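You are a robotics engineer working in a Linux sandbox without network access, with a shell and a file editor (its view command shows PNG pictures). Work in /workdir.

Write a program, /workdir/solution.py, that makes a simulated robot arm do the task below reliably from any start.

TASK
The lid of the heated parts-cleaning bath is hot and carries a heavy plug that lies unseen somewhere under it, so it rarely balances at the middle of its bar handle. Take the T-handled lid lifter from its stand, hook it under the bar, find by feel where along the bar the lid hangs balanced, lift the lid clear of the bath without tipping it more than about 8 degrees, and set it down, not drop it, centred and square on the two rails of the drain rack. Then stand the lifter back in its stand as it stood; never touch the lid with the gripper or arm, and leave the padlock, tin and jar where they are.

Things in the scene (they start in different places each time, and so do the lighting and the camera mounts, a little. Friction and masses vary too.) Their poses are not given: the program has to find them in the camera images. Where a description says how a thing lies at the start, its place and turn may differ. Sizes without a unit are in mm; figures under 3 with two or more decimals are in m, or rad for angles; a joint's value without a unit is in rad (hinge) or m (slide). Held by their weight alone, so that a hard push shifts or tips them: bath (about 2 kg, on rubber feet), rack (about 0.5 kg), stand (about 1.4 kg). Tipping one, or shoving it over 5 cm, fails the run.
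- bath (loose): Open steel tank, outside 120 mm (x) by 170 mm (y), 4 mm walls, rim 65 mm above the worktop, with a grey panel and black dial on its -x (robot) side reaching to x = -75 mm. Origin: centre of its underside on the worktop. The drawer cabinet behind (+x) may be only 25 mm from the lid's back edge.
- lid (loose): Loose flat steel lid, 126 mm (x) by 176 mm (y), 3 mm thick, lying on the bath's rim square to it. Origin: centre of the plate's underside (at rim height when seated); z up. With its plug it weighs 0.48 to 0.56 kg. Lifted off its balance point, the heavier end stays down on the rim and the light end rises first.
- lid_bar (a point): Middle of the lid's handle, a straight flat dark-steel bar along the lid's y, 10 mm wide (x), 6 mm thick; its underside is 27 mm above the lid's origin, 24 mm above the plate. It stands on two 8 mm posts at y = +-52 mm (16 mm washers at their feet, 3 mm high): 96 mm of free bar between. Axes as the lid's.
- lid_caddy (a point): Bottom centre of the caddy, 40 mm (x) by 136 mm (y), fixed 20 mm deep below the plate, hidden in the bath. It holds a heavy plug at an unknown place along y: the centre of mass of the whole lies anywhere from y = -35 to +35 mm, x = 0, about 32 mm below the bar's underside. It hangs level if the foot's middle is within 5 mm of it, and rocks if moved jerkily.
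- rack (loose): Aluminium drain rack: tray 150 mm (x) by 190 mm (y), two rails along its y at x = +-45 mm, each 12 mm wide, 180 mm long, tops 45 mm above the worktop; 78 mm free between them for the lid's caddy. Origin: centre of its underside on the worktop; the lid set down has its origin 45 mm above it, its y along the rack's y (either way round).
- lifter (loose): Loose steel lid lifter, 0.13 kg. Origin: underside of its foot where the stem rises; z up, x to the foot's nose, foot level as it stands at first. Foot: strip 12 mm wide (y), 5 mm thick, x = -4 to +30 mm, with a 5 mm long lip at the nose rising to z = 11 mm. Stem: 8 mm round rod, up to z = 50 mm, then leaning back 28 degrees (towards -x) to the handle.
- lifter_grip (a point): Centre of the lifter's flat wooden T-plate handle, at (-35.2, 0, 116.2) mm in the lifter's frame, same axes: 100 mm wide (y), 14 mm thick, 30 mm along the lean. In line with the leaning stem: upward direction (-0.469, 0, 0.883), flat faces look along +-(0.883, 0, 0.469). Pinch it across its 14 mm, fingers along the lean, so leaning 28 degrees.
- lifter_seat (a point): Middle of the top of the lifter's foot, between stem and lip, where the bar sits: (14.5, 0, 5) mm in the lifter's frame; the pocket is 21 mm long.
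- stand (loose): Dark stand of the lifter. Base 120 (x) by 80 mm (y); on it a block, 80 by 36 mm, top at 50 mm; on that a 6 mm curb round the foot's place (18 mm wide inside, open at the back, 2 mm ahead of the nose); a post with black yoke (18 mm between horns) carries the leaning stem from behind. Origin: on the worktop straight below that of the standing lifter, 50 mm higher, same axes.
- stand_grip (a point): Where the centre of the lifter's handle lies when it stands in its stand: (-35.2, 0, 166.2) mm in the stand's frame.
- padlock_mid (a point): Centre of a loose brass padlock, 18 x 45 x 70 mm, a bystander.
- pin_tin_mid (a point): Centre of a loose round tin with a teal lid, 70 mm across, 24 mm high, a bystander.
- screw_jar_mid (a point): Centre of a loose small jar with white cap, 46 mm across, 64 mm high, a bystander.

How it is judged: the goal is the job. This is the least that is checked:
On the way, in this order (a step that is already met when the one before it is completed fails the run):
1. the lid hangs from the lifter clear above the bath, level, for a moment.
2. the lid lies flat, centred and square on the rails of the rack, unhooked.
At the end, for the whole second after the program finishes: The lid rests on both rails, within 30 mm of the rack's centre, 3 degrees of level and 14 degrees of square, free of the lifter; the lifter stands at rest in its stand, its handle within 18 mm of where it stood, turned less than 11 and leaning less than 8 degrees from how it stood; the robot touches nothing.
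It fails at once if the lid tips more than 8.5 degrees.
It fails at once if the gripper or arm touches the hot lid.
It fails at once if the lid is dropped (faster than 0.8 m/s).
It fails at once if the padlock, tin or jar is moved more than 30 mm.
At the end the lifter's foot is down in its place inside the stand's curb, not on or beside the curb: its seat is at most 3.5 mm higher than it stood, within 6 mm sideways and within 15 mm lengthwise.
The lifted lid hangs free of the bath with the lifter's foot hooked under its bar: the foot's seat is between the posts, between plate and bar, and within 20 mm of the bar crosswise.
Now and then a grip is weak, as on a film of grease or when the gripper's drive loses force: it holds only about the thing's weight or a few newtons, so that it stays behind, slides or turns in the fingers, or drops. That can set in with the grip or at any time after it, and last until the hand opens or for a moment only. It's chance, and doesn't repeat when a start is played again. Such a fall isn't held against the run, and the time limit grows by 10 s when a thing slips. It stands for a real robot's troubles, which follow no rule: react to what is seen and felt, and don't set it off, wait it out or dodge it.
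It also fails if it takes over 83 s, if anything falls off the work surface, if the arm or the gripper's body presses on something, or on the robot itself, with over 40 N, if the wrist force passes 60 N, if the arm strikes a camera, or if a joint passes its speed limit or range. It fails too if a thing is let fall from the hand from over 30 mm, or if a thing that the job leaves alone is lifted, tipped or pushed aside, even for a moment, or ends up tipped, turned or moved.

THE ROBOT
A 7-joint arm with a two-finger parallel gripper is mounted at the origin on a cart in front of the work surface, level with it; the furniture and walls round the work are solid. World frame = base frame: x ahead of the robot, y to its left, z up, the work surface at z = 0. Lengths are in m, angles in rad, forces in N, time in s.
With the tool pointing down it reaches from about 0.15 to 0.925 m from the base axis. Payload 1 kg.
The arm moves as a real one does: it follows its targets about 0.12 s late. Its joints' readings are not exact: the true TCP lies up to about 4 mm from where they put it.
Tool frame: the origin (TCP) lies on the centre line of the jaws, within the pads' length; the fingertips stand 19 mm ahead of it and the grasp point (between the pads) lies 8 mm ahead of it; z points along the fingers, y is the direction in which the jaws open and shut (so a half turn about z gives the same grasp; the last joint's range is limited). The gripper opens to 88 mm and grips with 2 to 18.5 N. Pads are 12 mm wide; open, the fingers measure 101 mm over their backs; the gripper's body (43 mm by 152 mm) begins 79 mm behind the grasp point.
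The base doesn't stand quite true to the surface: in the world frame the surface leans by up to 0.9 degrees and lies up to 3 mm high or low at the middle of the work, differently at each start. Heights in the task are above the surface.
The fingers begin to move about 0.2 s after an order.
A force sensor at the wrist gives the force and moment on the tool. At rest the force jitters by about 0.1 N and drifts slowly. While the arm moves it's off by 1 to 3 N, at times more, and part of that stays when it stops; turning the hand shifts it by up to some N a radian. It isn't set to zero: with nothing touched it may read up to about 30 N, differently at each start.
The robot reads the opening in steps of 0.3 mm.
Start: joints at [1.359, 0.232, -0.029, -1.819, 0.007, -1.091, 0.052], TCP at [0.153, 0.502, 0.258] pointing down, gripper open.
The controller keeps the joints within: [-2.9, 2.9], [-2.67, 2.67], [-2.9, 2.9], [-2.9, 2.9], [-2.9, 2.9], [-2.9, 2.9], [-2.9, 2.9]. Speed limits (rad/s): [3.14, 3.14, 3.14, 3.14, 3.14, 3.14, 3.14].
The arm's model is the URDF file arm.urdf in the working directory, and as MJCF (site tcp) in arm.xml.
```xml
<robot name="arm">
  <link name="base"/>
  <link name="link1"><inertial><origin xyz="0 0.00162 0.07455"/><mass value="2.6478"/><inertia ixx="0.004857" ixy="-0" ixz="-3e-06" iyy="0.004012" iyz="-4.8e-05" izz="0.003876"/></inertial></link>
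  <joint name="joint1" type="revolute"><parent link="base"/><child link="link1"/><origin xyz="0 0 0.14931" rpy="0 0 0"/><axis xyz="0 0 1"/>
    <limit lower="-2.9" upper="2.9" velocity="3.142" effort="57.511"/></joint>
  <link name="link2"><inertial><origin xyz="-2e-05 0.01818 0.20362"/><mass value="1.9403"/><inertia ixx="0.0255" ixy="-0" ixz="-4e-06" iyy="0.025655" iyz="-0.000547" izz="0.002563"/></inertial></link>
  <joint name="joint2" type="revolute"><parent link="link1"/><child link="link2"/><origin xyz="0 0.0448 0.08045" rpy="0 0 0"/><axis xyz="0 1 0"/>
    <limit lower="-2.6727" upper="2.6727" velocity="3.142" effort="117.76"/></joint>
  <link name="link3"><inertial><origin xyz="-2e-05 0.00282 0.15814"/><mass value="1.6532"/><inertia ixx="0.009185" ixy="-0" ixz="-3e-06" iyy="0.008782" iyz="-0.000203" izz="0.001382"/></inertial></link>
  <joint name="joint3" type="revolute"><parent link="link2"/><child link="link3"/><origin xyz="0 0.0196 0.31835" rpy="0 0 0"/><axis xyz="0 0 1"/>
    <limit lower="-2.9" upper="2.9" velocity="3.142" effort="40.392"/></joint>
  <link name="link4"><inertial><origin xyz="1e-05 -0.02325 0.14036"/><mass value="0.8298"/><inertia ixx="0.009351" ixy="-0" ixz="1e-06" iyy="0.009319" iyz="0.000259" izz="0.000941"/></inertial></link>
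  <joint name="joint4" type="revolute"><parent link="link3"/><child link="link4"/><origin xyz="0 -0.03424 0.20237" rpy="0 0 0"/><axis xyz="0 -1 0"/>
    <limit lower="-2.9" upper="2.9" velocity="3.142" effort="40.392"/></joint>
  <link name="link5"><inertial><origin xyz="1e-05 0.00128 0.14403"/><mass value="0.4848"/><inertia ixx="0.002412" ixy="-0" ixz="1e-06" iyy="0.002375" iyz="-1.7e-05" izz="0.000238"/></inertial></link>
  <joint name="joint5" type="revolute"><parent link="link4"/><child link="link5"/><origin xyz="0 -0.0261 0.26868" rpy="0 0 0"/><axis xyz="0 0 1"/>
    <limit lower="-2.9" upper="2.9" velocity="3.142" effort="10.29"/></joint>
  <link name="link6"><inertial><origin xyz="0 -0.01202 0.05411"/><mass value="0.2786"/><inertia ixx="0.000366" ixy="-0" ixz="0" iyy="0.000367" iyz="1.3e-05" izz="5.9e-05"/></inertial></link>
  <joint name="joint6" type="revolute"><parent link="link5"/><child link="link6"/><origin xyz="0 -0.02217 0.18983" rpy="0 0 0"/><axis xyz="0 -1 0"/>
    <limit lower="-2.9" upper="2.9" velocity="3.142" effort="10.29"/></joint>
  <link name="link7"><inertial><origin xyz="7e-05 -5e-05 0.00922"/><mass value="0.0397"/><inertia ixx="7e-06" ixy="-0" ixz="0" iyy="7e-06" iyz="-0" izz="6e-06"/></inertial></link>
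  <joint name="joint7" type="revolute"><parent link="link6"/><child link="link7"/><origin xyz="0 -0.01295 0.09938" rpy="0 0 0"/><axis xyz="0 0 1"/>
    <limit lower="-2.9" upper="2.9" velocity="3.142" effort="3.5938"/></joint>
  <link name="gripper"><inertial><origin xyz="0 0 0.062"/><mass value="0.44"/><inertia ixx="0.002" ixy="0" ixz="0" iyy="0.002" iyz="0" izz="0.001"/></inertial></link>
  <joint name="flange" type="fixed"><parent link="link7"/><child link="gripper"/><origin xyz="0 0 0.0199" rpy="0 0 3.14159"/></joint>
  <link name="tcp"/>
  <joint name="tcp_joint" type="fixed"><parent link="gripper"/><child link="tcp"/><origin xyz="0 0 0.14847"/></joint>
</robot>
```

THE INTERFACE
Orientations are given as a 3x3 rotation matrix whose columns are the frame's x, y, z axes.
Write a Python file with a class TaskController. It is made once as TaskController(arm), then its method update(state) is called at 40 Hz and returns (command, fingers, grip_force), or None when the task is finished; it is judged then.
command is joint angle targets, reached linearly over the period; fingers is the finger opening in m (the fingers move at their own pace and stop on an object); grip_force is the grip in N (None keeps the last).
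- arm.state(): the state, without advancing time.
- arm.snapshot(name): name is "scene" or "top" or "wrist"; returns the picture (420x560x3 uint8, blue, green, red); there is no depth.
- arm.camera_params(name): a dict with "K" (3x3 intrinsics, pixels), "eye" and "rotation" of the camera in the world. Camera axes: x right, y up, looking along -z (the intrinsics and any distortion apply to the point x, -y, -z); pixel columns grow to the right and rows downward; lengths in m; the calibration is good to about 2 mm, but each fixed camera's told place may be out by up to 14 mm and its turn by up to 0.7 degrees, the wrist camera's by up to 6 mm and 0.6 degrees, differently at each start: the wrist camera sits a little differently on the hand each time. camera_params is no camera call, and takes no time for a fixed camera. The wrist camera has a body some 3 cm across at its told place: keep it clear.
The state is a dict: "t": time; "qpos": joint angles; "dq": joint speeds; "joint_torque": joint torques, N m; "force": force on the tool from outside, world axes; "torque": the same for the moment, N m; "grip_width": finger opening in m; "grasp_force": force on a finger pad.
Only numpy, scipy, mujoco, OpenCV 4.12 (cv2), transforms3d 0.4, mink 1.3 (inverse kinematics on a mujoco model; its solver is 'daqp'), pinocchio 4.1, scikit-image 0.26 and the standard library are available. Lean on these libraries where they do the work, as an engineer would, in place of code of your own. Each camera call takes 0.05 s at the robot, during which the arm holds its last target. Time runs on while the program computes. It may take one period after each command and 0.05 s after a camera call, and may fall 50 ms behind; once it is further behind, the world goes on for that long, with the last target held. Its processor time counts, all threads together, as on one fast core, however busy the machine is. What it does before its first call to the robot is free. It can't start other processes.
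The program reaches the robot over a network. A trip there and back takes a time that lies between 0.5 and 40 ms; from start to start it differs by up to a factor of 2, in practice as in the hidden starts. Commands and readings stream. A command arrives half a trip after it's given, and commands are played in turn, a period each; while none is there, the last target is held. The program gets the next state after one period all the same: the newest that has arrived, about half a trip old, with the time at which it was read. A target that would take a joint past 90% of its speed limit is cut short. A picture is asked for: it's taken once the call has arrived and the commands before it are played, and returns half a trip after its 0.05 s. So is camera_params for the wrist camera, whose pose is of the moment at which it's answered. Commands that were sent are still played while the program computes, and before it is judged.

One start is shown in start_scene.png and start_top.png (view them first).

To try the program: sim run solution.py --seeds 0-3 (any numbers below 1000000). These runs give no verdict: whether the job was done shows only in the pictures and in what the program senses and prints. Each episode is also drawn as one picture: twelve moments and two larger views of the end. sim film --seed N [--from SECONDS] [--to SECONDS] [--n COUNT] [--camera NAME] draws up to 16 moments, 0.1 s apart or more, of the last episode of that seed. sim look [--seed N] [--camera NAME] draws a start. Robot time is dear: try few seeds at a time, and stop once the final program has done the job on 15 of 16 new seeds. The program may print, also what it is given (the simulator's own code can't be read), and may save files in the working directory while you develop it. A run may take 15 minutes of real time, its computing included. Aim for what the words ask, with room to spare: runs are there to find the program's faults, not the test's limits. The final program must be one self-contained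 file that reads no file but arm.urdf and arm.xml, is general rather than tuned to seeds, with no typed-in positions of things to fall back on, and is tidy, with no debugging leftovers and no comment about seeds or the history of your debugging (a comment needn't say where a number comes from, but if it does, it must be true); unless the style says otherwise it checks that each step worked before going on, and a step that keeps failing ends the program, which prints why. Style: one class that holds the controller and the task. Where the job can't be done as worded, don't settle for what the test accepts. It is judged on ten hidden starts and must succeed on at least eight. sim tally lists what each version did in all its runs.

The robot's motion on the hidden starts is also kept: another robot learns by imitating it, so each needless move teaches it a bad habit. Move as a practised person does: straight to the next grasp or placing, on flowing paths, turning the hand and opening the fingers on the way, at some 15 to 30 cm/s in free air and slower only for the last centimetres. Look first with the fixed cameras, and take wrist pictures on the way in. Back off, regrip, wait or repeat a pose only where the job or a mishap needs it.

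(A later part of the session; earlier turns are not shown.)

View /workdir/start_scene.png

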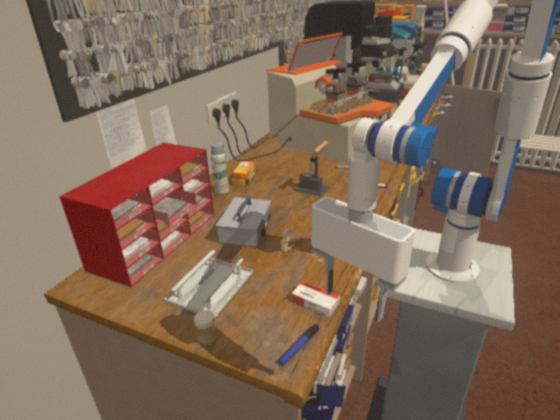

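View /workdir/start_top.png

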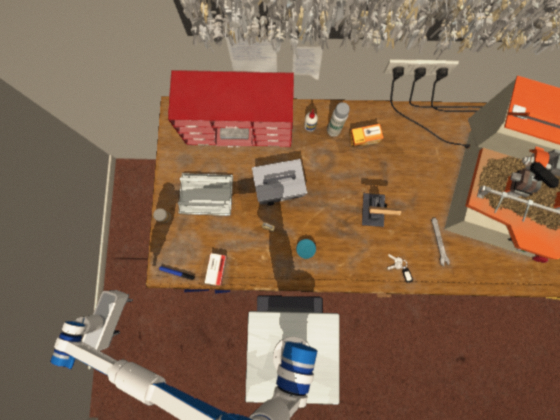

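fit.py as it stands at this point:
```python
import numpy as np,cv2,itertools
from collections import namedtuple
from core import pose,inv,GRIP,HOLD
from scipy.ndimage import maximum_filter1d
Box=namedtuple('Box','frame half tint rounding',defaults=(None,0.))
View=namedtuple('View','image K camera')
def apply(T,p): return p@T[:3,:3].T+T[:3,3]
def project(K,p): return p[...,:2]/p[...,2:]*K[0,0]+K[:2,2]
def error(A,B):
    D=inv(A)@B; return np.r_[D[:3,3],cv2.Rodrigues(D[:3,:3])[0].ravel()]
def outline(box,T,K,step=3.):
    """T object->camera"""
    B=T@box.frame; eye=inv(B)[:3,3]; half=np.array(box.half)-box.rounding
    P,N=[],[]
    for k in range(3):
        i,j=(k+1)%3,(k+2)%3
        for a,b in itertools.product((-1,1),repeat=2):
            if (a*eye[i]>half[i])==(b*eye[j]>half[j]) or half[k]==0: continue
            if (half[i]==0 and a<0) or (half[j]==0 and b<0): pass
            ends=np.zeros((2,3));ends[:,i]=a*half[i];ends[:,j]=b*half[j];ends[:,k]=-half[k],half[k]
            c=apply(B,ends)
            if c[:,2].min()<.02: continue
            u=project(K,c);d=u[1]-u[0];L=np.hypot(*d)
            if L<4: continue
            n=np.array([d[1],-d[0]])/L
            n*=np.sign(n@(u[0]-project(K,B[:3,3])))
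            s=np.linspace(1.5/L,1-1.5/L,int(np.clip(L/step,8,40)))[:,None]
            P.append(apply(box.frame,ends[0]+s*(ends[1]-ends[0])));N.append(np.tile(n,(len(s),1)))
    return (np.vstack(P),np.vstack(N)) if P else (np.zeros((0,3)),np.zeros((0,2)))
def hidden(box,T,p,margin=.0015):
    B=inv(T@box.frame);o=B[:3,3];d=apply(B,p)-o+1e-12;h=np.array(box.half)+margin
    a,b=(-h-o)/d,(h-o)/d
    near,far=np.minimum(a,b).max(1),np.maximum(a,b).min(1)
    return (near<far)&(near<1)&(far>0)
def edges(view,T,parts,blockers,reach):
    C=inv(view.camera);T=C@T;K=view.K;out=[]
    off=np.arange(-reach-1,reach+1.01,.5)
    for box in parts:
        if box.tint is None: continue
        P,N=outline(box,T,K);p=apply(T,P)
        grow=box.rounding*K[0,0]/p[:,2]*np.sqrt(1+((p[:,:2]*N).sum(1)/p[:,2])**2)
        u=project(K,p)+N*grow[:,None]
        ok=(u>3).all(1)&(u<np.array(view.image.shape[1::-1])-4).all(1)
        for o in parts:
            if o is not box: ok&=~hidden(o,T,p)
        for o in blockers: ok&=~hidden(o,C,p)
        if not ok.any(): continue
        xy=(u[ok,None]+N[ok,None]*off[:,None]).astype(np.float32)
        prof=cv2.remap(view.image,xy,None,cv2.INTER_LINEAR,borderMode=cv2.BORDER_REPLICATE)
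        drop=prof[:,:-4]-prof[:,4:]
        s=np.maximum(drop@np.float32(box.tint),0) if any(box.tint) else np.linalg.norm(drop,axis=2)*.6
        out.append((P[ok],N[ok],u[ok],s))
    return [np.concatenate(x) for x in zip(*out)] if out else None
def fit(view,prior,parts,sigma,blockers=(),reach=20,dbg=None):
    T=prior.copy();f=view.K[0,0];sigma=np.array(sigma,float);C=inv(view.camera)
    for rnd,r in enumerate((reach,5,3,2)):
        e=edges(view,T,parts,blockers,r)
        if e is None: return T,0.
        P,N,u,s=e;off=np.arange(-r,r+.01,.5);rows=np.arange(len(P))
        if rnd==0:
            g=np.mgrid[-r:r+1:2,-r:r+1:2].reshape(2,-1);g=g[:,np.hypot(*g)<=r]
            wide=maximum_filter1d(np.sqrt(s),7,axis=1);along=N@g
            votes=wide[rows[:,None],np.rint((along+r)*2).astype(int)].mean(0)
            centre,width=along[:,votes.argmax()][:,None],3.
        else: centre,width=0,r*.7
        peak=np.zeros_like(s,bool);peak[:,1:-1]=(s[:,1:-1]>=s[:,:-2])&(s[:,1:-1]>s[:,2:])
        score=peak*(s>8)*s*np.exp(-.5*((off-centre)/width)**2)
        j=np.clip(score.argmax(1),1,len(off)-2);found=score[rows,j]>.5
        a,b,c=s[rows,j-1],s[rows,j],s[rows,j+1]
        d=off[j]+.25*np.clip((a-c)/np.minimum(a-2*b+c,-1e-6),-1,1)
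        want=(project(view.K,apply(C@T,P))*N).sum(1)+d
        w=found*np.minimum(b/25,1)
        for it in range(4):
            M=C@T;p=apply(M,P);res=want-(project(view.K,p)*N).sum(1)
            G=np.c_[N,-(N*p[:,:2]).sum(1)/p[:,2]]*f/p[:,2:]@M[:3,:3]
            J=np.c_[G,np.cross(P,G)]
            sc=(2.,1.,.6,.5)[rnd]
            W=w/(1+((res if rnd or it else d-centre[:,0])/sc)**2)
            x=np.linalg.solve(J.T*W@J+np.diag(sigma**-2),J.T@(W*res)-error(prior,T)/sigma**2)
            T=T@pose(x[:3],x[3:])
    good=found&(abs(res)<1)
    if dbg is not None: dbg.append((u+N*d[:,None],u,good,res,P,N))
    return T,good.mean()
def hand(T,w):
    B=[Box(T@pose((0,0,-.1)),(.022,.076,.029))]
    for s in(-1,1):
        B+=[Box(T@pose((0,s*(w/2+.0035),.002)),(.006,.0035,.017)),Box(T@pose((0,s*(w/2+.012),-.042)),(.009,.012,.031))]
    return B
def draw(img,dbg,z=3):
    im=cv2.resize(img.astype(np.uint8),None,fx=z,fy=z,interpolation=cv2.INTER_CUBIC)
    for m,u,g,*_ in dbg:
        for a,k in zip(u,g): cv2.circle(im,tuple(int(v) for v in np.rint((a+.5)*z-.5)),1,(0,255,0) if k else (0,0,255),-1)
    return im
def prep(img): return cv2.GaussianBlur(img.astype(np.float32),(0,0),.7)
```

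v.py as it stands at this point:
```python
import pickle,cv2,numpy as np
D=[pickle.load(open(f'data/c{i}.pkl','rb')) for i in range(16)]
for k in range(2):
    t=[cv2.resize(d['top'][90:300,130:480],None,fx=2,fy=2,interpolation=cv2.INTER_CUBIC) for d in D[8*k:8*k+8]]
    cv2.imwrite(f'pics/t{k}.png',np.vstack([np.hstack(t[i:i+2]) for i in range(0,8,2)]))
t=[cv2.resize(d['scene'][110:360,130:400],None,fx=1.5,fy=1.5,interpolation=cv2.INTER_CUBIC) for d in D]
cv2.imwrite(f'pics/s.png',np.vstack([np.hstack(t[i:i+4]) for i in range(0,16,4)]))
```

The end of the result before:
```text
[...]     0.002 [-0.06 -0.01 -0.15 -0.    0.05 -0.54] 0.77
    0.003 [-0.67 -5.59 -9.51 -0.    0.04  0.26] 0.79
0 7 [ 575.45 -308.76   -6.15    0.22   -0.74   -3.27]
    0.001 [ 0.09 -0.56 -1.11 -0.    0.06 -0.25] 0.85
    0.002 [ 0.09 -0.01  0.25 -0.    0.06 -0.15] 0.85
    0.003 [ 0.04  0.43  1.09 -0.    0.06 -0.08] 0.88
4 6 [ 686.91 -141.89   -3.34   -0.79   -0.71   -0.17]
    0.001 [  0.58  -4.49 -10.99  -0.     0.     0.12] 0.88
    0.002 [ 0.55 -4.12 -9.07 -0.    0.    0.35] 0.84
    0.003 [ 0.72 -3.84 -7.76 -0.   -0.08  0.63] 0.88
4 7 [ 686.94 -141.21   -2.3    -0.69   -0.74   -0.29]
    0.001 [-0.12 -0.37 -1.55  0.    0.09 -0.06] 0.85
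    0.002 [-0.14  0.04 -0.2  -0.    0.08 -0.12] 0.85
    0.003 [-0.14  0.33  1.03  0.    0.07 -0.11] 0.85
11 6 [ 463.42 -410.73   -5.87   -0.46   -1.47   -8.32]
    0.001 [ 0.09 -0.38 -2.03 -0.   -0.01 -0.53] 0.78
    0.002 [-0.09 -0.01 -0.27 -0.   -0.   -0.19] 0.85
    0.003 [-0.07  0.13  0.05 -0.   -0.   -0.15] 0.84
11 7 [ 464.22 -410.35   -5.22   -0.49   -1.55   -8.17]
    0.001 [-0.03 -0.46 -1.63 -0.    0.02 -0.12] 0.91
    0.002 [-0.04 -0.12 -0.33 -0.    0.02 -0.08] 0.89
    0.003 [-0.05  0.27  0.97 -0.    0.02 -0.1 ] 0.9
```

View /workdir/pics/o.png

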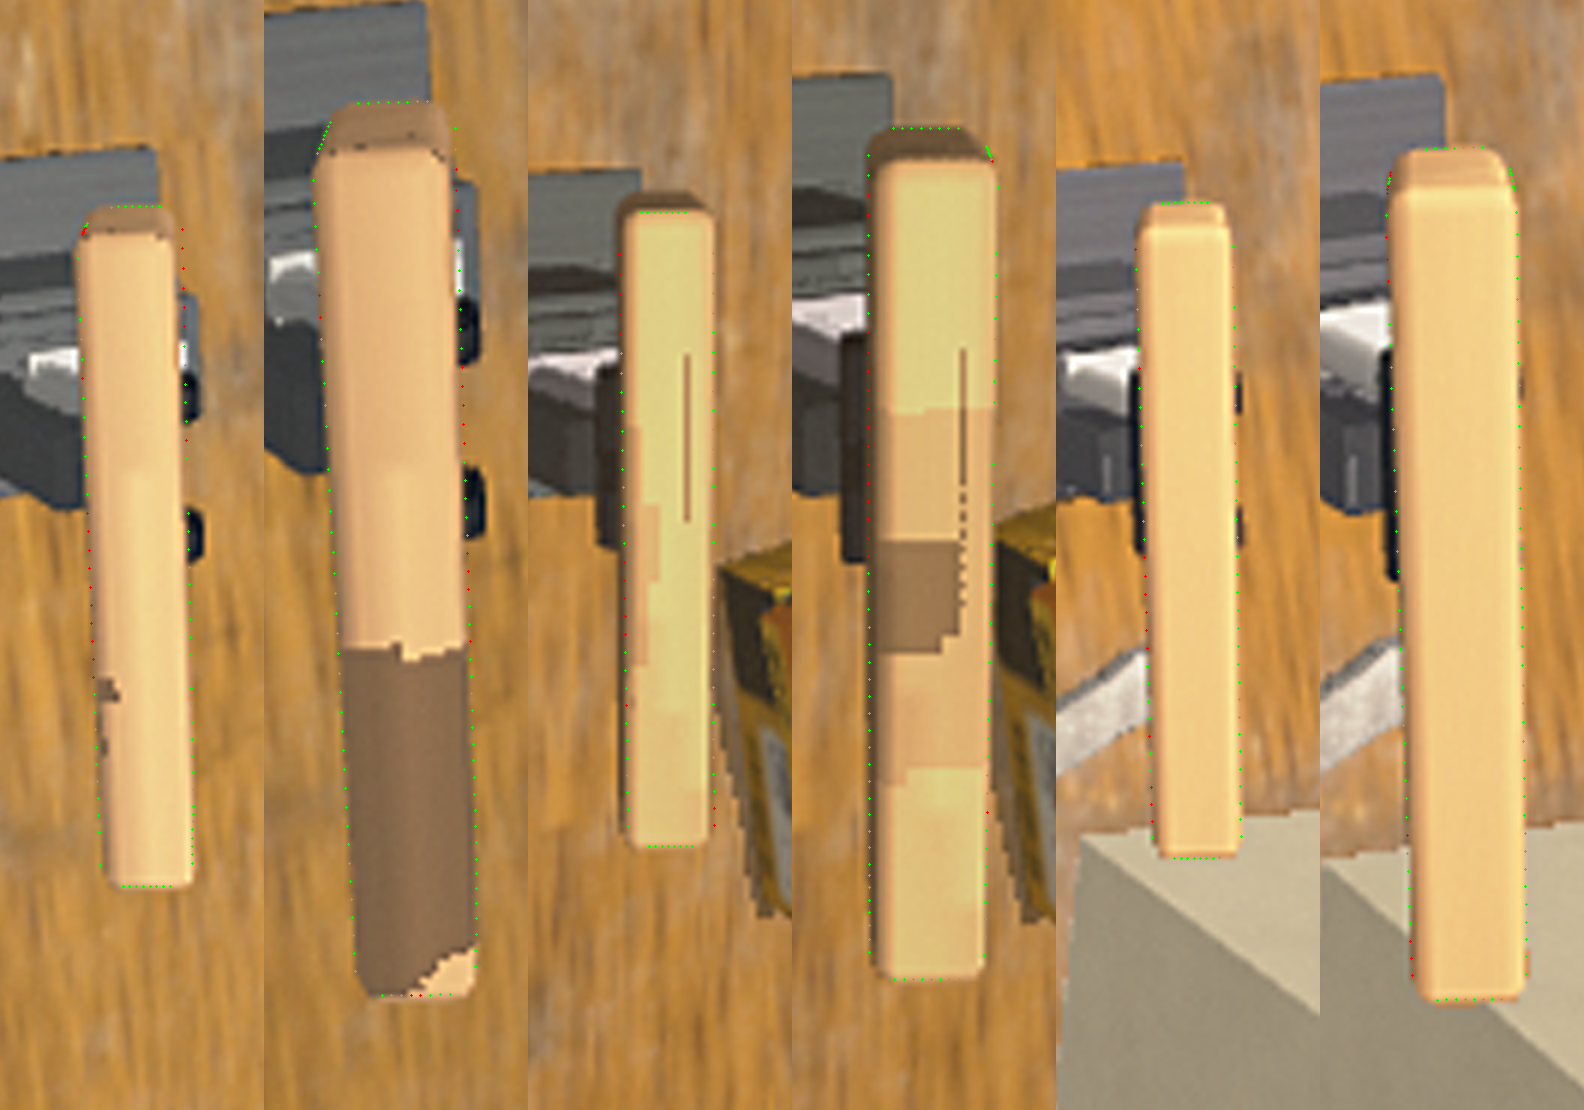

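```bash
cd /workdir; cat > solution.py <<'E'
"""Move the hot lid from the bath to the drain rack with the lid lifter.

The top camera finds bath, rack and stand roughly. The wrist camera, calibrated on
the finger pads, refines them by fitting box outlines to edges in its pictures.
The balance point is found by raising the bar a few millimetres and weighing it.
Poses are 4x4 matrices; lengths are in m, angles in rad, forces in N.
"""
import itertools
from collections import deque, namedtuple

import cv2
import mink
import mujoco
import numpy as np
from numpy.linalg import inv, norm
from scipy.ndimage import maximum_filter1d


def pose(place=(0, 0, 0), turn=(0, 0, 0)):
    """Pose from a position and a rotation vector."""
    matrix = np.eye(4)
    matrix[:3, :3] = cv2.Rodrigues(np.asarray(turn, float))[0]
    matrix[:3, 3] = place
    return matrix


def offset(a, b):
    """Position and rotation vector of pose b in the frame of pose a."""
    relative = inv(a) @ b
    return np.r_[relative[:3, 3], cv2.Rodrigues(relative[:3, :3])[0].ravel()]


def upright(frame):
    """The same place and heading, without any lean."""
    return pose(frame[:3, 3], (0, 0, np.arctan2(frame[1, 0], frame[0, 0])))


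def transform(frame, points):
    return np.asarray(points) @ frame[:3, :3].T + frame[:3, 3]


def project(intrinsics, points):
    return points[..., :2] / points[..., 2:] * intrinsics[0, 0] + intrinsics[:2, 2]


# A box's tint weighs blue, green and red so that the box is brighter than what lies
# round it. A box without tint only hides other things.
Box = namedtuple('Box', 'frame half tint rounding', defaults=(None, 0.0))
View = namedtuple('View', 'image intrinsics camera')
Move = namedtuple('Move', 'start duration ramp shift turn bow')
ANY_COLOUR = (0, 0, 0)

PERIOD = 0.025
LAG = 0.15
EXPOSURE = 0.05
OPEN, AJAR, GRIP_FORCE = 0.088, 0.05, 18.5

# The lifter. HOLD is the tool's pose in its frame, with the wrist camera on its left.
LEAN = np.radians(28)
HANDLE = pose((-0.0352, 0, 0.1162), (0, -LEAN, 0))
HOLD = HANDLE @ np.array([[0, 1, 0, 0], [1, 0, 0, 0], [0, 0, -1, 0.004], [0, 0, 0, 1.0]])
SEAT = np.array([0.0145, 0, 0.005])
FOOT_HALF_WIDTH = 0.006
IN_STAND = pose((0, 0, 0.05))

# The lid, in its own frame.
RIM_HEIGHT, RAIL_HEIGHT = 0.065, 0.045
RIM_HALF_LENGTH = 0.085
BAR_HEIGHT = 0.027
MASS_DEPTH = 0.032
MASS_RANGE = 0.035
WEIGHT_RANGE = (0.48 * 9.81, 0.56 * 9.81)
HOOK_DROP = 0.0125      # seat below the bar when the foot is midway between plate and bar
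HOOK_BACK = 0.032       # seat short of the bar when the nose is clear of it
TRIAL_LIFT = 0.0035
CARRY_LIFT = 0.05

LIFTER = [Box(HANDLE, (0.007, 0.05, 0.015), ANY_COLOUR, 0.002),
          Box(HANDLE @ pose((0, 0, -0.047)), (0.004, 0.004, 0.028)),
          Box(pose((0, 0, 0.025)), (0.004, 0.004, 0.025)),
          Box(pose((0.013, 0, 0.005)), (0.017, 0.006, 0.005))]
STAND = [Box(pose((-0.01, 0, 0.003)), (0.06, 0.04, 0.003), (0.7, 0, -0.7), 0.001),
         Box(pose((0, 0, 0.028)), (0.04, 0.018, 0.028)),
         Box(pose((-0.03, 0, 0.09)), (0.012, 0.016, 0.05))]
LOADED_STAND = STAND + [LIFTER[0]._replace(frame=IN_STAND @ HANDLE)]
LID = [Box(pose((0, 0, 0.003)), (0.063, 0.088, 0), (1, 0, 0)),
       Box(pose((0, 0, 0.03)), (0.005, 0.056, 0.003), (-1, 0, 0), 0.001),
       *(Box(pose((0, y, 0.015)), (0.006, 0.006, 0.012)) for y in (-0.052, 0.052))]
RACK = [Box(pose((0, 0, 0.004)), (0.075, 0.095, 0.004), (1, 0, 0)),
        *(Box(pose((x, 0, 0.042)), (0.006, 0.09, 0.003)) for x in (-0.045, 0.045))]
OPEN_PADS = [Box(pose((0, y, -0.0063)), (0.006, 0.0014, 0.0243), (0, -0.5, -0.5), 0.001)
             for y in (-0.0455, 0.0455)]

# Seen from above, a thing is a set of level patches that stand out from their surround:
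# (colour feature, height, centre along x, half size, half size of the surround, weight).
PATCHES = {
    'lid': [('pale', 0.068, 0, (0.063, 0.088), (0.075, 0.1), 1.0),
            ('light', 0.095, 0, (0.005, 0.05), (0.025, 0.05), -1.5)],
    'rack': [('pale', 0.005, 0, (0.075, 0.095), (0.087, 0.107), 1.0)],
    'stand': [('grey', 0.008, -0.01, (0.06, 0.04), (0.075, 0.055), 1.0),
              ('dark', 0.03, -0.01, (0.05, 0.03), (0.075, 0.055), 1.0),
              ('light', 0.175, -0.04, (0.008, 0.05), (0.025, 0.05), 1.0)]}
PLAN_CORNER, PLAN_SIZE, PLAN_CELL = np.array([0.15, -0.65]), (180, 325), 0.004


class TaskController:
    """The task is a generator that yields once per control period."""

    def __init__(self, arm):
        self.arm = arm
        self.model = mujoco.MjModel.from_xml_path('arm.xml')
        self.data = mujoco.MjData(self.model)
        self.joints = mink.Configuration(self.model)
        self.reach_task = mink.FrameTask('tcp', 'site', 1.0, 0.3, lm_damping=1e-3)
        self.posture_task = mink.PostureTask(
            self.model, 3e-3 * np.array([0, 0, 1, 0, 0.2, 0, 2]), gain=0.1)
        self.limits = [mink.ConfigurationLimit(self.model, min_distance_from_limits=0.05),
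                       mink.VelocityLimit(self.model, {f'joint{i}': 1.2 for i in range(1, 8)})]
        self.state = self.goal = None
        self.clock = 0.0
        self.moves = []
        self.forces = deque(maxlen=40)
        self.fingers = OPEN
        self.hold = HOLD
        self.script = self.run()

    def update(self, state):
        self.state = state
        self.forces.append(state['force'])
        if self.goal is None:
            self.joints.update(state['qpos'])
            self.goal = self.tool()
        try:
            next(self.script)
        except StopIteration:
            return None
        except RuntimeError as reason:
            print(f'Stopped at {state["t"]:.1f} s: {reason}')
            return None
        return self.next_command(), self.fingers, GRIP_FORCE

    def note(self, *what):
        pass

    # ------------------------------------------------------------------ the task

    def run(self):
        self.survey()
        yield from self.go_to_stand()
        yield from self.take_lifter()
        yield from self.hook_lid()
        yield from self.balance_lid()
        yield from self.lift_lid()
        yield from self.set_lid_down()
        yield from self.unhook()
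        yield from self.stand_lifter()
        yield from self.let_go()
        print('Done.')

    def survey(self):
        """Find the things with the top camera and calibrate the wrist camera."""
        top = self.view_from(self.arm.snapshot('top'), self.arm.camera_params('top'))
        wrist = self.view_from(self.arm.snapshot('wrist'), self.arm.camera_params('wrist'))
        self.calibrate(wrist)
        features = self.colour_features(top.image)
        lid = self.search(top, features, 'lid') @ pose((0, 0, RIM_HEIGHT))
        rack = self.search(top, features, 'rack', taken=lid)
        self.stand = self.search(top, features, 'stand')
        flat = (0.005, 0.005, 1e-4, 1e-4, 1e-4, 0.06)
        self.lid = self.fit(top, lid, LID[:1], flat, reach=3)[0]
        self.rack = self.fit(top, rack, RACK, flat, reach=3)[0]
        self.note('survey', self.lid, self.rack, self.stand)

    def go_to_stand(self):
        above = self.stand @ IN_STAND @ HOLD @ pose((0, 0, -0.12))
        self.move(above, 0.3, ramp=0.9, bow=self.arc(above))
        yield from self.wait(0.45)
        rough = self.stand
        self.stand = self.locate('stand', self.picture(), upright(rough), LOADED_STAND,
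                                 (0.015, 0.015, 0.005, 0.01, 0.01, 0.06), 36)
        shift = pose(np.r_[(self.stand - rough)[:2, 3], 0])
        self.lid, self.rack = shift @ self.lid, shift @ self.rack

    def take_lifter(self):
        self.fingers = AJAR
        self.move(self.stand @ IN_STAND @ HOLD, 0.15, ramp=0.8)
        yield from self.wait(0.55)
        self.stand = self.locate('stand', self.picture(), self.stand, LOADED_STAND,
                                 (0.005, 0.005, 0.005, 0.01, 0.01, 0.03), 8)
        self.move(self.stand @ IN_STAND @ HOLD, 0.05, ramp=0.4)
        yield from self.wait(0.1)
        self.fingers = 0.0
        for _ in range(80):
            yield
            if self.state['grasp_force'] > 0.8 * GRIP_FORCE:
                break
        yield from self.pause(0.15)
        self.note('grip', self.state['grip_width'], self.state['grasp_force'])
        self.hold = HOLD
        self.check_hold(self.picture())
        self.home = self.goal @ inv(self.hold)

    def check_hold(self, view):
        tool = view.camera @ inv(self.mount)
        prior = tool @ inv(self.hold) @ HANDLE
        seen, quality = self.fit(view, prior, [LIFTER[0]._replace(frame=np.eye(4))],
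                                 (0.002, 0.005, 0.005, 0.01, 0.003, 0.02), self.hand(tool), 10)
        self.note('hold', offset(prior, seen), quality)

    def seat_at(self, x, y, z, lid=None):
        """Tool pose that puts the level lifter's seat at (x, y, z) from the bar's middle."""
        lid = self.lid if lid is None else lid
        seat = upright(lid @ pose((x, y, BAR_HEIGHT + z)))
        return seat @ pose(-SEAT) @ self.hold

    def see_lid(self, prior, spread, reach):
        view = self.picture()
        self.check_hold(view)
        return self.locate('lid', view, prior, LID, spread, reach, holding=True)

    def hook_lid(self):
        self.move(self.home @ pose((0.01, 0, 0.1)) @ self.hold, 0.2, ramp=0.5)
        yield from self.wait(0.4)
        above = self.seat_at(-HOOK_BACK - 0.01, 0, 0.04)
        self.move(above, 0.28, ramp=0.8, bow=(0, 0, 0.025))
        yield from self.wait(0.3)
        rough = self.lid
        self.lid = self.see_lid(rough, (0.015, 0.015, 0.006, 0.015, 0.015, 0.05), 30)
        self.move(self.seat_at(-HOOK_BACK, 0, -HOOK_DROP), 0.1, ramp=0.5)
        yield from self.wait(0.0)
        self.lid = self.see_lid(self.lid, (0.005, 0.005, 0.005, 0.015, 0.015, 0.02), 6)
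        shift = (self.lid - rough)[:3, 3]
        self.rack = pose(shift * (0.7, 0.7, 1)) @ self.rack
        self.move(self.seat_at(0, 0, -HOOK_DROP), 0.06, ramp=0.4)
        yield from self.wait(0.2)

    def balance_lid(self):
        """Raise the bar a little, weigh, and shift towards the heavy end until it hangs."""
        centres = np.linspace(-MASS_RANGE, MASS_RANGE, 71)[:, None]
        weights = np.linspace(*WEIGHT_RANGE, 21)
        belief = np.ones((len(centres), len(weights)))
        along = 0.0
        for _ in range(5):
            self.move(self.seat_at(0, along, -0.006), 0.04, ramp=0.3)
            yield from self.wait(-LAG)
            tare = yield from self.weigh()
            touched = yield from self.feel(pose((0, 0, 0.012)) @ self.goal, 0.012,
                                           lambda force: tare[2] - force[2] > 1.5)
            if touched is None:
                raise RuntimeError('the foot found no bar')
            self.note('touch', offset(self.seat_at(0, along, 0), touched))
            self.move(pose((0, 0, touched[2, 3] + TRIAL_LIFT - self.goal[2, 3])) @ self.goal, 0.02, ramp=0.25)
            yield from self.wait(-LAG - 0.05)
            load = self.lid[:3, :3].T @ (tare - (yield from self.weigh()))
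            raised = self.see_lid(self.lid @ pose((0, 0, TRIAL_LIFT)),
                                  (0.004, 0.004, 0.004, 0.06, 0.03, 0.02), 8)
            change = offset(self.lid, raised)
            tilt = change[3]
            self.note('probe', along, load, change)
            low_end = change[2] - RIM_HALF_LENGTH * abs(tilt)
            if abs(tilt) < np.radians(1.4) and low_end > 0.001:
                self.tare = tare
                self.raised = raised
                return
            side, tilt = -np.sign(tilt), abs(tilt)
            span = RIM_HALF_LENGTH - side * along - FOOT_HALF_WIDTH
            moment = (load[2] * (span - BAR_HEIGHT * tilt)
                      + side * load[1] * (BAR_HEIGHT + span * tilt))
            lever = RIM_HALF_LENGTH - side * centres + (MASS_DEPTH - BAR_HEIGHT) * tilt
            belief *= 1e-3 + np.exp(-0.5 * ((weights * lever - moment) / (0.15 * span)) ** 2)
            belief *= 1e-6 + (side * (centres - along) > FOOT_HALF_WIDTH - 0.001)
            self.move(self.seat_at(0, along, -0.004), 0.02, ramp=0.3)
            yield from self.wait(0.0)
            along = float((belief * centres).sum() / belief.sum())
            self.move(self.seat_at(0, along, -0.005), 0.05, ramp=0.35)
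            yield from self.wait(0.3)
        raise RuntimeError('found no balance point')

    def lift_lid(self):
        carried = inv(self.tool()) @ self.raised
        self.move(pose((0, 0, CARRY_LIFT - TRIAL_LIFT)) @ self.goal, 0.08, ramp=0.55)
        yield from self.wait(-0.1)
        lid = self.see_lid(self.tool() @ carried, (0.004, 0.004, 0.004, 0.06, 0.03, 0.03), 12)
        self.note('hang', offset(self.lid, lid))
        self.carried = inv(self.tool()) @ lid

    def set_lid_down(self):
        lid = self.goal @ self.carried
        landed = upright(self.rack @ pose((0, 0, RAIL_HEIGHT))) @ inv(upright(lid)) @ self.goal
        above = landed.copy()
        above[2, 3] = self.goal[2, 3]
        self.move(above, 0.2, ramp=1.1, bow=(-0.015, 0, 0))
        yield from self.wait(0.55)
        self.move(pose((0, 0, 0.008)) @ landed, 0.1, ramp=0.6)
        yield from self.wait(0.2)
        touched = yield from self.feel(pose((0, 0, -0.01)) @ landed, 0.02,
                                       lambda force: self.tare[2] - force[2] < 2.0)
        if touched is None:
            raise RuntimeError('the lid did not come to rest on the rails')
        self.note('land', offset(landed, touched), (touched - landed)[2, 3])
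        self.lid = upright(touched @ self.carried)
        self.move(pose((0, 0, touched[2, 3] - HOOK_DROP - self.goal[2, 3])) @ self.goal, 0.04, ramp=0.25)
        yield from self.wait(0.0)
        self.lid = self.see_lid(self.lid, (0.005, 0.005, 0.005, 0.02, 0.02, 0.03), 10)
        self.note('placed', offset(self.rack, self.lid))

    def unhook(self):
        seat = transform(inv(self.lid) @ self.goal @ inv(self.hold), SEAT)
        self.note('unhook', seat)
        self.move(self.seat_at(-HOOK_BACK - 0.005, seat[1], -HOOK_DROP), 0.08, ramp=0.35)
        yield from self.wait(0.2)
        self.move(self.seat_at(-HOOK_BACK - 0.015, seat[1], 0.075), 0.2, ramp=0.45)
        yield from self.wait(0.45)

    def stand_lifter(self):
        self.move(self.home @ pose((0.005, 0, 0.1)) @ self.hold, 0.28, ramp=0.8, bow=(0, 0, 0.02))
        yield from self.wait(0.3)
        view = self.picture()
        self.check_hold(view)
        self.note('stand again', offset(self.stand, self.locate(
            'stand', view, self.stand, STAND, (0.005, 0.005, 0.005, 0.005, 0.005, 0.02), 10, holding=True)))
        self.move(self.home @ pose((-0.002, 0, 0.011)) @ self.hold, 0.15, ramp=0.6)
        yield from self.wait(-0.05)
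        tare = np.mean(list(self.forces)[-4:], axis=0)
        touched = yield from self.feel(self.home @ pose((0, 0, -0.005)) @ self.hold, 0.018,
                                       lambda force: force[2] - tare[2] > 2.0)
        if touched is None:
            raise RuntimeError('the foot found no stand')
        self.note('stood', offset(self.home, touched @ inv(self.hold)))
        self.move(touched, 0.02, ramp=0.15)

    def let_go(self):
        self.fingers = AJAR
        while self.state['grip_width'] < 0.03:
            yield
        self.move(self.goal @ pose((0, 0, -0.07)), 0.15, ramp=0.45)
        yield from self.wait(-0.05)
        stand = self.locate('stand', self.picture(), self.stand, LOADED_STAND,
                            (0.005, 0.005, 0.005, 0.01, 0.01, 0.03), 8)
        self.note('end', offset(self.stand @ IN_STAND @ HANDLE, stand @ IN_STAND @ HANDLE))

    # -------------------------------------------------------------------- motion

    def tool(self, joints=None):
        """The tool's pose at these joint angles, by default the latest measured ones."""
        self.data.qpos[:] = self.state['qpos'] if joints is None else joints
        mujoco.mj_kinematics(self.model, self.data)
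        frame = pose(self.data.site('tcp').xpos)
        frame[:3, :3] = self.data.site('tcp').xmat.reshape(3, 3)
        return frame

    def move(self, goal, speed, ramp, bow=(0, 0, 0)):
        """Start a move from the last goal to this one. Moves under way add up and so blend."""
        shift = goal[:3, 3] - self.goal[:3, 3]
        turn = cv2.Rodrigues(goal[:3, :3] @ self.goal[:3, :3].T)[0].ravel()
        length = max(np.hypot(norm(shift), 2.3 * norm(bow)), 0.3 * norm(turn))
        duration = max(length / speed, ramp) + ramp
        self.moves.append(Move(self.clock, duration, ramp, shift, turn, np.array(bow)))
        self.goal = goal.copy()

    def arc(self, goal):
        """The bow that makes a move to this goal swing round the base, not cut past it."""
        ends = np.array([self.goal[:2, 3], goal[:2, 3]])
        middle = ends.mean(0)
        return np.r_[middle * (norm(ends, axis=1).mean() / norm(middle) - 1) * 0.7, 0]

    def target(self):
        """The pose commanded now: the goal less what is left of each move."""
        frame = self.goal.copy()
        for move in reversed(self.moves):
            elapsed = self.clock - move.start
            nearer = min(elapsed, move.duration - elapsed)
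            phase = min(nearer / move.ramp, 1) * np.pi
            covered = (phase - np.sin(phase)) * move.ramp / (2 * np.pi) + max(nearer - move.ramp, 0)
            covered /= move.duration - move.ramp
            left = 1 - covered if nearer == elapsed else covered
            frame[:3, 3] += 4 * left * (1 - left) * move.bow - left * move.shift
            frame[:3, :3] = cv2.Rodrigues(-left * move.turn)[0] @ frame[:3, :3]
        return frame

    def next_command(self):
        self.clock += PERIOD
        self.moves = [move for move in self.moves if self.clock < move.start + move.duration]
        self.reach_task.set_target(mink.SE3.from_matrix(self.target()))
        # The elbow stays upright, and swings only to keep the last joint off its limit.
        self.posture_task.set_target(np.r_[np.zeros(6), np.clip(self.joints.q[6], -2.3, 2.3)])
        for _ in range(2):
            velocity = mink.solve_ik(self.joints, [self.reach_task, self.posture_task], PERIOD,
                                     'daqp', damping=1e-7, limits=self.limits)
            self.joints.integrate_inplace(velocity, PERIOD)
        return self.joints.q.copy()

    def pause(self, seconds):
        for _ in range(round(seconds / PERIOD)):
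            yield

    def wait(self, left):
        """Wait until the moves under way have this long to go (negative: are this long over)."""
        end = max((move.start + move.duration for move in self.moves), default=self.clock)
        yield from self.pause(end - left - self.clock)

    def weigh(self):
        yield from self.pause(0.25)
        return np.mean(list(self.forces)[-10:], axis=0)

    def feel(self, goal, speed, felt):
        """Move until the force is felt, and return the tool's pose then, or None."""
        self.move(goal, speed, ramp=0.15)
        for _ in self.wait(-LAG):
            yield
            if felt(self.forces[-1]) and felt(self.forces[-2]):
                self.goal, self.moves = self.target(), []
                return self.tool(self.state['qpos'] - PERIOD * self.state['dq'])
        return None

    # -------------------------------------------------------------------- vision

    @staticmethod
    def view_from(image, params):
        camera = pose(params['eye'])
        camera[:3, :3] = params['rotation'] * (1, -1, -1)
        return View(cv2.GaussianBlur(np.float32(image), (0, 0), 0.7), params['K'], camera)

    def calibrate(self, view):
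        """Find the wrist camera's true pose on the hand from the open finger pads."""
        told = inv(self.tool()) @ view.camera
        pads = [pad._replace(frame=inv(told) @ pad.frame) for pad in OPEN_PADS]
        fits = [self.fit(view._replace(camera=np.eye(4)), pose((0, 0, depth)), pads,
                         (0.004,) * 3 + (0.006,) * 3, reach=24) for depth in (-0.004, 0, 0.004)]
        error, quality = max(fits, key=lambda fit: fit[1])
        if quality < 0.6:
            raise RuntimeError('the wrist camera does not show the finger pads')
        self.mount, self.intrinsics = told @ inv(error), view.intrinsics
        self.note('calib', offset(np.eye(4), error), quality)

    def picture(self):
        """A wrist picture, with the camera's pose at the moment it was taken."""
        before = self.arm.state()
        image = self.arm.snapshot('wrist')
        after = self.state = self.arm.state()
        share = min(EXPOSURE / max(after['t'] - before['t'], 1e-6), 1)
        joints = after['qpos'] + share * (before['qpos'] - after['qpos'])
        return View(cv2.GaussianBlur(np.float32(image), (0, 0), 0.7), self.intrinsics,
                    self.tool(joints) @ self.mount)

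    def hand(self, tool):
        """Boxes round the gripper's body and fingers."""
        boxes = [Box(tool @ pose((0, 0, -0.1)), (0.022, 0.076, 0.029))]
        gap = self.state['grip_width'] / 2
        for side in (-1, 1):
            boxes += [Box(tool @ pose((0, side * (gap + 0.004), -0.005)), (0.006, 0.004, 0.024)),
                      Box(tool @ pose((0, side * (gap + 0.012), -0.045)), (0.009, 0.012, 0.028))]
        return boxes

    def locate(self, name, view, prior, boxes, spread, reach, holding=False):
        """The pose of a thing in a wrist picture, looking past the hand and what it holds."""
        tool = view.camera @ inv(self.mount)
        blockers = self.hand(tool)
        if holding:
            blockers += [box._replace(frame=tool @ inv(self.hold) @ box.frame) for box in LIFTER]
        found, quality = self.fit(view, prior, boxes, spread, blockers, reach)
        self.note(name, offset(prior, found), quality)
        if quality < 0.5:
            raise RuntimeError(f'the wrist camera does not show the {name} where it should be')
        return found

    @staticmethod
    def colour_features(image):
        """How grey, pale, dark and light each pixel is, against the wooden worktop."""
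        blue, green, red = cv2.split(image + 1)
        warmth = (red - blue) / red
        wood = (red > green) & (green > 1.25 * blue) & (red < 1.9 * green)
        grey = np.clip((0.8 - warmth / np.median(warmth[wood])) / 0.3, 0, 1)
        light = red / np.median(red[wood])
        return {'grey': grey, 'pale': grey * np.clip((light - 0.6) / 0.3, 0, 1),
                'dark': np.clip((0.8 - light) / 0.3, 0, 1), 'light': np.clip(light, 0, 1.5)}

    @staticmethod
    def search(view, features, name, taken=None):
        """Match a thing's patches all over the worktop; return its pose on the worktop."""
        to_pixels = view.intrinsics @ inv(view.camera)[:3]
        plans = []
        for feature, height, *_ in PATCHES[name]:
            cells = np.array([[0, PLAN_CELL, PLAN_CORNER[0]], [PLAN_CELL, 0, PLAN_CORNER[1]],
                              [0, 0, height], [0, 0, 1]])
            plans.append(cv2.warpPerspective(features[feature], to_pixels @ cells, PLAN_SIZE[::-1],
                                             flags=cv2.INTER_LINEAR | cv2.WARP_INVERSE_MAP))
        x, y = np.mgrid[-35:36, -35:36] * PLAN_CELL
        headings = np.radians(np.arange(-48, 49, 6))
        scores = np.ones((len(headings), *PLAN_SIZE), np.float32)
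        for score, heading in zip(scores, headings):
            ahead = np.cos(heading) * x + np.sin(heading) * y
            aside = np.cos(heading) * y - np.sin(heading) * x
            for plan, (_, _, centre, inner, outer, weight) in zip(plans, PATCHES[name]):
                patch, both = (np.clip((half[0] - abs(ahead - centre)) / PLAN_CELL + 0.5, 0, 1)
                               * np.clip((half[1] - abs(aside)) / PLAN_CELL + 0.5, 0, 1)
                               for half in (inner, outer))
                kernel = weight * (patch / patch.sum() - (both - patch) / (both - patch).sum())
                score *= np.maximum(cv2.filter2D(plan, -1, np.float32(kernel)), 0)
        places = PLAN_CORNER + np.moveaxis(np.indices(PLAN_SIZE), 0, -1) * PLAN_CELL
        if taken is not None:
            scores[:, norm(places - taken[:2, 3], axis=-1) < 0.12] = 0
        heading, row, column = np.unravel_index(scores.argmax(), scores.shape)
        if scores.max() ** (1 / len(plans)) < 0.2:
            raise RuntimeError(f'the top camera does not show the {name}')
        return pose((*places[row, column], 0), (0, 0, headings[heading]))

    @staticmethod
    def outline(box, to_camera, intrinsics):
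        """Points along a box's silhouette, and their outward normals in the picture."""
        frame = to_camera @ box.frame
        eye, half = inv(frame)[:3, 3], np.array(box.half) - box.rounding
        points, normals = [np.zeros((0, 3))], [np.zeros((0, 2))]
        for axis, a, b in itertools.product(range(3), (-1, 1), (-1, 1)):
            i, j = (axis + 1) % 3, (axis + 2) % 3
            if (a * eye[i] > half[i]) == (b * eye[j] > half[j]):
                continue
            ends = np.zeros((2, 3))
            ends[:, i], ends[:, j], ends[:, axis] = a * half[i], b * half[j], (-half[axis], half[axis])
            first, last = project(intrinsics, transform(frame, ends))
            length = norm(last - first)
            if length < 4:
                continue
            normal = (last - first)[::-1] * (1, -1) / length
            normal *= np.sign(normal @ (first - project(intrinsics, frame[:3, 3])))
            shares = np.linspace(1.5 / length, 1 - 1.5 / length, int(np.clip(length / 3, 8, 40)))
            points.append(transform(box.frame, ends[0] + shares[:, None] * (ends[1] - ends[0])))
            normals.append(np.tile(normal, (len(shares), 1)))
        return np.vstack(points), np.vstack(normals)

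    @staticmethod
    def hidden(box, to_camera, points):
        """Which of these points (camera frame) lie in or behind the box."""
        to_box = inv(to_camera @ box.frame)
        eye, half = to_box[:3, 3], np.array(box.half) + 0.0015
        rays = transform(to_box, points) - eye + 1e-12
        crossings = np.array([(-half - eye) / rays, (half - eye) / rays])
        enter, leave = crossings.min(0).max(1), crossings.max(0).min(1)
        return (enter < leave) & (enter < 1) & (leave > 0)

    def edge_profiles(self, view, frame, boxes, blockers, reach):
        """Visible outline points, their normals, and the edge strength along each normal."""
        from_world = inv(view.camera)
        to_camera = from_world @ frame
        steps = np.arange(-reach - 1, reach + 1.1, 0.5)
        found = [(np.zeros((0, 3)), np.zeros((0, 2)), np.zeros((0, len(steps) - 4)))]
        for box in (box for box in boxes if box.tint is not None):
            points, normals = self.outline(box, to_camera, view.intrinsics)
            seen = transform(to_camera, points)
            slant = np.hypot(1, (seen[:, :2] * normals).sum(1) / seen[:, 2])
            bulge = box.rounding * view.intrinsics[0, 0] / seen[:, 2] * slant
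            pixels = project(view.intrinsics, seen) + normals * bulge[:, None]
            visible = ((pixels > 3) & (pixels < np.array(view.image.shape[1::-1]) - 4)).all(1)
            for other in boxes:
                if other is not box:
                    visible &= ~self.hidden(other, to_camera, seen)
            for other in blockers:
                visible &= ~self.hidden(other, from_world, seen)
            if not visible.any():
                continue
            lines = np.float32(pixels[visible, None] + normals[visible, None] * steps[:, None])
            colours = cv2.remap(view.image, lines, None, cv2.INTER_LINEAR,
                                borderMode=cv2.BORDER_REPLICATE)
            fall = colours[:, :-4] - colours[:, 4:]
            strength = (0.6 * norm(fall, axis=2) if box.tint == ANY_COLOUR
                        else np.maximum(fall @ np.float32(box.tint), 0))
            found.append((points[visible], normals[visible], strength))
        return [np.concatenate(column) for column in zip(*found)]

    def fit(self, view, prior, boxes, spread, blockers=(), reach=10):
        """Fit the boxes' outlines to edges up to `reach` pixels from where the prior puts them.

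        `spread` is the prior's uncertainty along and about its own axes.
        Returns the pose and the share of the visible outline that lies on an edge.
        """
        frame, from_world, stiffness = prior, inv(view.camera), np.array(spread) ** -2.0
        for stage, (span, scale) in enumerate(((reach, 2), (min(reach, 5), 1), (3, 0.6), (2, 0.5))):
            points, normals, strength = self.edge_profiles(view, frame, boxes, blockers, span)
            if len(points) < 20:
                return prior, 0.0
            steps, rows = np.arange(-span, span + 0.1, 0.5), np.arange(len(points))
            expected, width = np.zeros(len(points)), 0.7 * span
            if stage == 0:
                # All points first vote on one shift of the whole outline.
                shifts = np.mgrid[-span:span + 1:2, -span:span + 1:2].reshape(2, -1)
                across = normals @ shifts[:, norm(shifts, axis=0) <= span]
                votes = maximum_filter1d(np.sqrt(strength), 7, axis=1)
                votes = votes[rows[:, None], np.rint(2 * (across + span)).astype(int)]
                expected, width = across[:, votes.sum(0).argmax()], 3.0
            peaks = (strength == maximum_filter1d(strength, 3, axis=1)) & (strength > 8)
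            peaks[:, [0, -1]] = False
            score = peaks * strength * np.exp(-0.5 * ((steps - expected[:, None]) / width) ** 2)
            best = np.clip(score.argmax(1), 1, len(steps) - 2)
            before, peak, after = (strength[rows, best + i] for i in (-1, 0, 1))
            edge = steps[best] + 0.25 * np.clip(
                (before - after) / np.minimum(before - 2 * peak + after, -1e-6), -1, 1)
            trust = (score[rows, best] > 0.5) * np.minimum(peak / 25, 1)
            wanted = edge + (project(view.intrinsics, transform(from_world @ frame, points))
                             * normals).sum(1)
            for iteration in range(4):
                to_camera = from_world @ frame
                seen = transform(to_camera, points)
                miss = wanted - (project(view.intrinsics, seen) * normals).sum(1)
                slope = np.c_[normals, -(normals * seen[:, :2]).sum(1) / seen[:, 2]]
                slope = slope * view.intrinsics[0, 0] / seen[:, 2:] @ to_camera[:3, :3]
                jacobian = np.c_[slope, np.cross(points, slope)]
                weight = trust / (1 + ((miss if iteration else miss - expected) / scale) ** 2)
                step = np.linalg.solve(jacobian.T * weight @ jacobian + np.diag(stiffness),
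                                       jacobian.T @ (weight * miss) - stiffness * offset(prior, frame))
                frame = frame @ pose(step[:3], step[3:])
        return frame, float(np.mean((trust > 0) & (abs(miss) < 1)))
E
cat > devtail.py <<'E'

import pickle,time
_Base=TaskController
class _Arm:
    def __init__(s,a,log): s.a=a;s.log=log
    def state(s): return s.a.state()
    def camera_params(s,n):
        p=s.a.camera_params(n);s.log['params'].append((n,p));return p
    def snapshot(s,n):
        im=s.a.snapshot(n);s.log['pics'].append((n,s.a.state()['t'],im));return im
class TaskController(_Base):
    def __init__(s,arm):
        s.log=dict(params=[],pics=[],st=[],fits=[],notes=[]);super().__init__(_Arm(arm,s.log))
    def note(s,*w):
        def f(x):
            if isinstance(x,np.ndarray):
                if x.shape==(4,4): x=offset(np.eye(4),x)
                if x.shape==(6,): x=x*([1e3]*3+[57.3]*3)
                elif abs(x).max()<.2: x=x*1e3
                return '['+' '.join('%.1f'%v if x.size==6 else '%.2f'%v for v in x)+']'
            return '%.4g'%x if isinstance(x,(float,np.floating)) else str(x)
        s.log['notes'].append('%.1f '%s.state['t']+' '.join(map(f,w)))
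    def fit(s,view,prior,boxes,spread,blockers=(),reach=10):
        r=super().fit(view,prior,boxes,spread,blockers,reach)
        s.log['fits'].append((len(s.log['pics'])-1,view.intrinsics,view.camera,prior,[tuple(b) for b in boxes],spread,[tuple(b) for b in blockers],reach,r));return r
    def update(s,st):
        try: r=super().update(st)
        except Exception:
            import traceback;traceback.print_exc();s.log['notes'].append(traceback.format_exc());r=None
        if r is None or (len(s.log['st'])%400==399 and False):
            s.log['mount']=getattr(s,'mount',None)
            pickle.dump(s.log,open('data/last.pkl','wb'))
        else: s.log['st'].append((st,r[0],r[1]))
        return r
E
cat > go.sh <<'E'
#!/bin/bash
cd /workdir; cat solution.py devtail.py > dev.py
for s in "$@"; do rm -f data/last.pkl; sim run dev.py --seeds $s | grep -v '^1 run'; mv data/last.pkl data/r$s.pkl && python -c "
import pickle,re,os
for n in pickle.load(open('data/r$s.pkl','rb'))['notes']:
    if re.search(os.environ.get('F','.'),n): print('   ',n)"; done
E
chmod +x go.sh
cat > t5.py <<'E'
from solution import *
import pickle,time,solution
np.set_printoptions(precision=3,suppress=True,linewidth=170)
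class A:
    def __init__(s,d): s.d=d
    def snapshot(s,n): return s.d[n]
    def camera_params(s,n): return s.d[n+'_p']
for i in range(16):
    d=pickle.load(open(f'data/c{i}.pkl','rb'));c=TaskController(A(d));c.state=d['st'];t=time.process_time();c.survey()
    print([offset(np.eye(4),T)[[0,1,5]] for T in(c.lid,c.rack,c.stand)],round(time.process_time()-t,2))
E
python t5.py && ./go.sh 0
```

```text
[array([0.498, 0.094, 0.238]), array([ 0.575,  0.315, -0.038]), array([ 0.566, -0.362, -0.419])] 0.29
[array([ 0.581,  0.257, -0.339]), array([ 0.584, -0.096,  0.101]), array([ 0.582, -0.306, -0.105])] 0.26
[array([ 0.62 ,  0.326, -0.122]), array([ 0.546, -0.116, -0.223]), array([ 0.534, -0.358,  0.   ])] 0.27
[array([ 0.631, -0.081, -0.378]), array([ 0.539,  0.198, -0.172]), array([ 0.598, -0.35 , -0.314])] 0.26
[array([ 0.478,  0.002, -0.076]), array([ 0.518,  0.351, -0.235]), array([ 0.654, -0.214, -0.314])] 0.26
[array([ 0.518,  0.361, -0.214]), array([ 0.563,  0.061, -0.173]), array([ 0.674, -0.134,  0.   ])] 0.26
[array([ 0.551,  0.331, -0.255]), array([ 0.616, -0.152, -0.079]), array([ 0.518, -0.33 , -0.419])] 0.27
[array([ 0.589,  0.086, -0.327]), array([0.51 , 0.313, 0.169]), array([ 0.474, -0.39 ,  0.   ])] 0.26
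[array([ 0.593,  0.217, -0.118]), array([ 0.626, -0.026, -0.079]), array([ 0.458, -0.29 , -0.314])] 0.25
[array([ 0.558, -0.035,  0.172]), array([0.557, 0.309, 0.205]), array([ 0.522, -0.366, -0.314])] 0.27
[array([ 0.589,  0.157, -0.319]), array([ 0.625, -0.148,  0.163]), array([ 0.526, -0.318, -0.419])] 0.26
[array([ 0.439,  0.179, -0.396]), array([ 0.515, -0.125, -0.185]), array([ 0.446, -0.41 , -0.209])] 0.25
[array([ 0.608, -0.066, -0.343]), array([ 0.502,  0.354, -0.199]), array([ 0.622, -0.246, -0.209])] 0.28
[array([ 0.537,  0.039, -0.115]), array([ 0.603,  0.361, -0.248]), array([ 0.494, -0.242, -0.314])] 0.26
[array([0.606, 0.081, 0.15 ]), array([0.522, 0.328, 0.117]), array([ 0.494, -0.374, -0.314])] 0.27
[array([0.601, 0.257, 0.07 ]), array([ 0.501, -0.024, -0.074]), array([ 0.502, -0.23 , -0.314])] 0.25
seed 0: ran (31.4 s, 0.27 s of it while the program computed)
  peaks (forces smoothed over 0.04 s; joint_speed as a share of its limit): {'wrist_N': 10.67, 'joint_speed': 0.46}
  printed:
    Done.
seed 0 drawn, picture: /workdir/pics/film_20_0.png
    0.0 calib [1.8 2.3 -0.8 0.0 -0.1 -0.4] 0.9683
    0.0 survey [581.4 257.0 65.0 0.0 -0.0 -19.5] [583.8 -96.2 0.0 -0.0 -0.0 5.8] [582.0 -306.0 0.0 0.0 0.0 -6.0]
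    4.0 stand [-6.1 -6.2 -5.7 0.2 -0.7 3.3] 0.7908
    5.2 stand [0.9 3.0 -0.1 0.2 -0.2 -0.4] 0.873
    6.5 grip 0.01372 18.5
    6.5 hold [-0.2 0.5 -0.3 0.0 -0.0 -0.4] 0.9753
    9.8 hold [-0.1 0.6 0.2 -0.0 0.0 -0.5] 0.9
    9.8 lid [-5.2 2.9 1.5 -0.0 0.3 0.8] 0.8844
    10.9 hold [-0.0 0.7 1.0 -0.1 0.0 -0.5] 0.9211
    10.9 lid [0.1 -0.2 0.9 0.1 0.3 0.2] 0.919
    13.2 touch [-0.2 -1.0 1.3 0.0 -0.0 0.0]
    14.2 hold [0.1 0.9 1.6 -0.0 -0.0 -0.4] 0.9459
    14.2 lid [0.2 -1.3 -1.0 -2.4 -0.3 0.2] 0.9167
    14.2 probe 0 [-0.04 0.04 4.53] [0.2 -1.3 2.5 -2.4 -0.3 0.2]
    16.9 touch [-0.3 -0.9 1.2 0.1 -0.0 0.0]
    17.9 hold [0.1 0.9 1.7 -0.0 -0.0 -0.4] 0.9143
    17.9 lid [0.9 1.1 -0.9 -0.2 0.1 0.4] 0.8983
    17.9 probe 0.01558 [0.13 0.13 5.34] [0.9 1.1 2.6 -0.2 0.1 0.4]
    19.1 hold [0.2 0.9 1.8 -0.0 -0.0 -0.4] 0.942
    19.1 lid [0.0 -0.1 -0.2 -0.1 -0.0 -0.0] 0.9153
    19.1 hang [0.6 0.9 48.8 -0.3 0.1 0.3]
    23.6 land [-0.2 -1.9 5.8 -0.2 -0.1 -0.0] -0.005986
    24.1 hold [-0.0 0.8 1.7 0.1 -0.0 -0.3] 0.9733
    24.1 lid [-0.5 6.5 -1.0 0.6 0.4 0.5] 0.6855
    24.1 placed [1.0 6.0 38.2 0.6 0.4 0.5]
    24.1 unhook [-1.84 8.62 14.85]
    26.6 hold [-0.3 0.3 -0.7 -0.0 -0.0 -0.3] 0.9024
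    26.6 stand [-0.9 -2.4 -1.0 -0.0 0.0 0.1] 1
    26.6 stand again [-0.9 -2.4 -1.0 -0.0 0.0 0.1]
    28.7 stood [0.7 -0.4 -0.3 -0.1 -0.1 0.0]
    30.1 stand [-0.6 -0.0 0.2 0.3 -0.2 0.1] 0.9451
    30.1 end [-1.1 -1.1 0.6 0.4 -0.2 -0.1]
```

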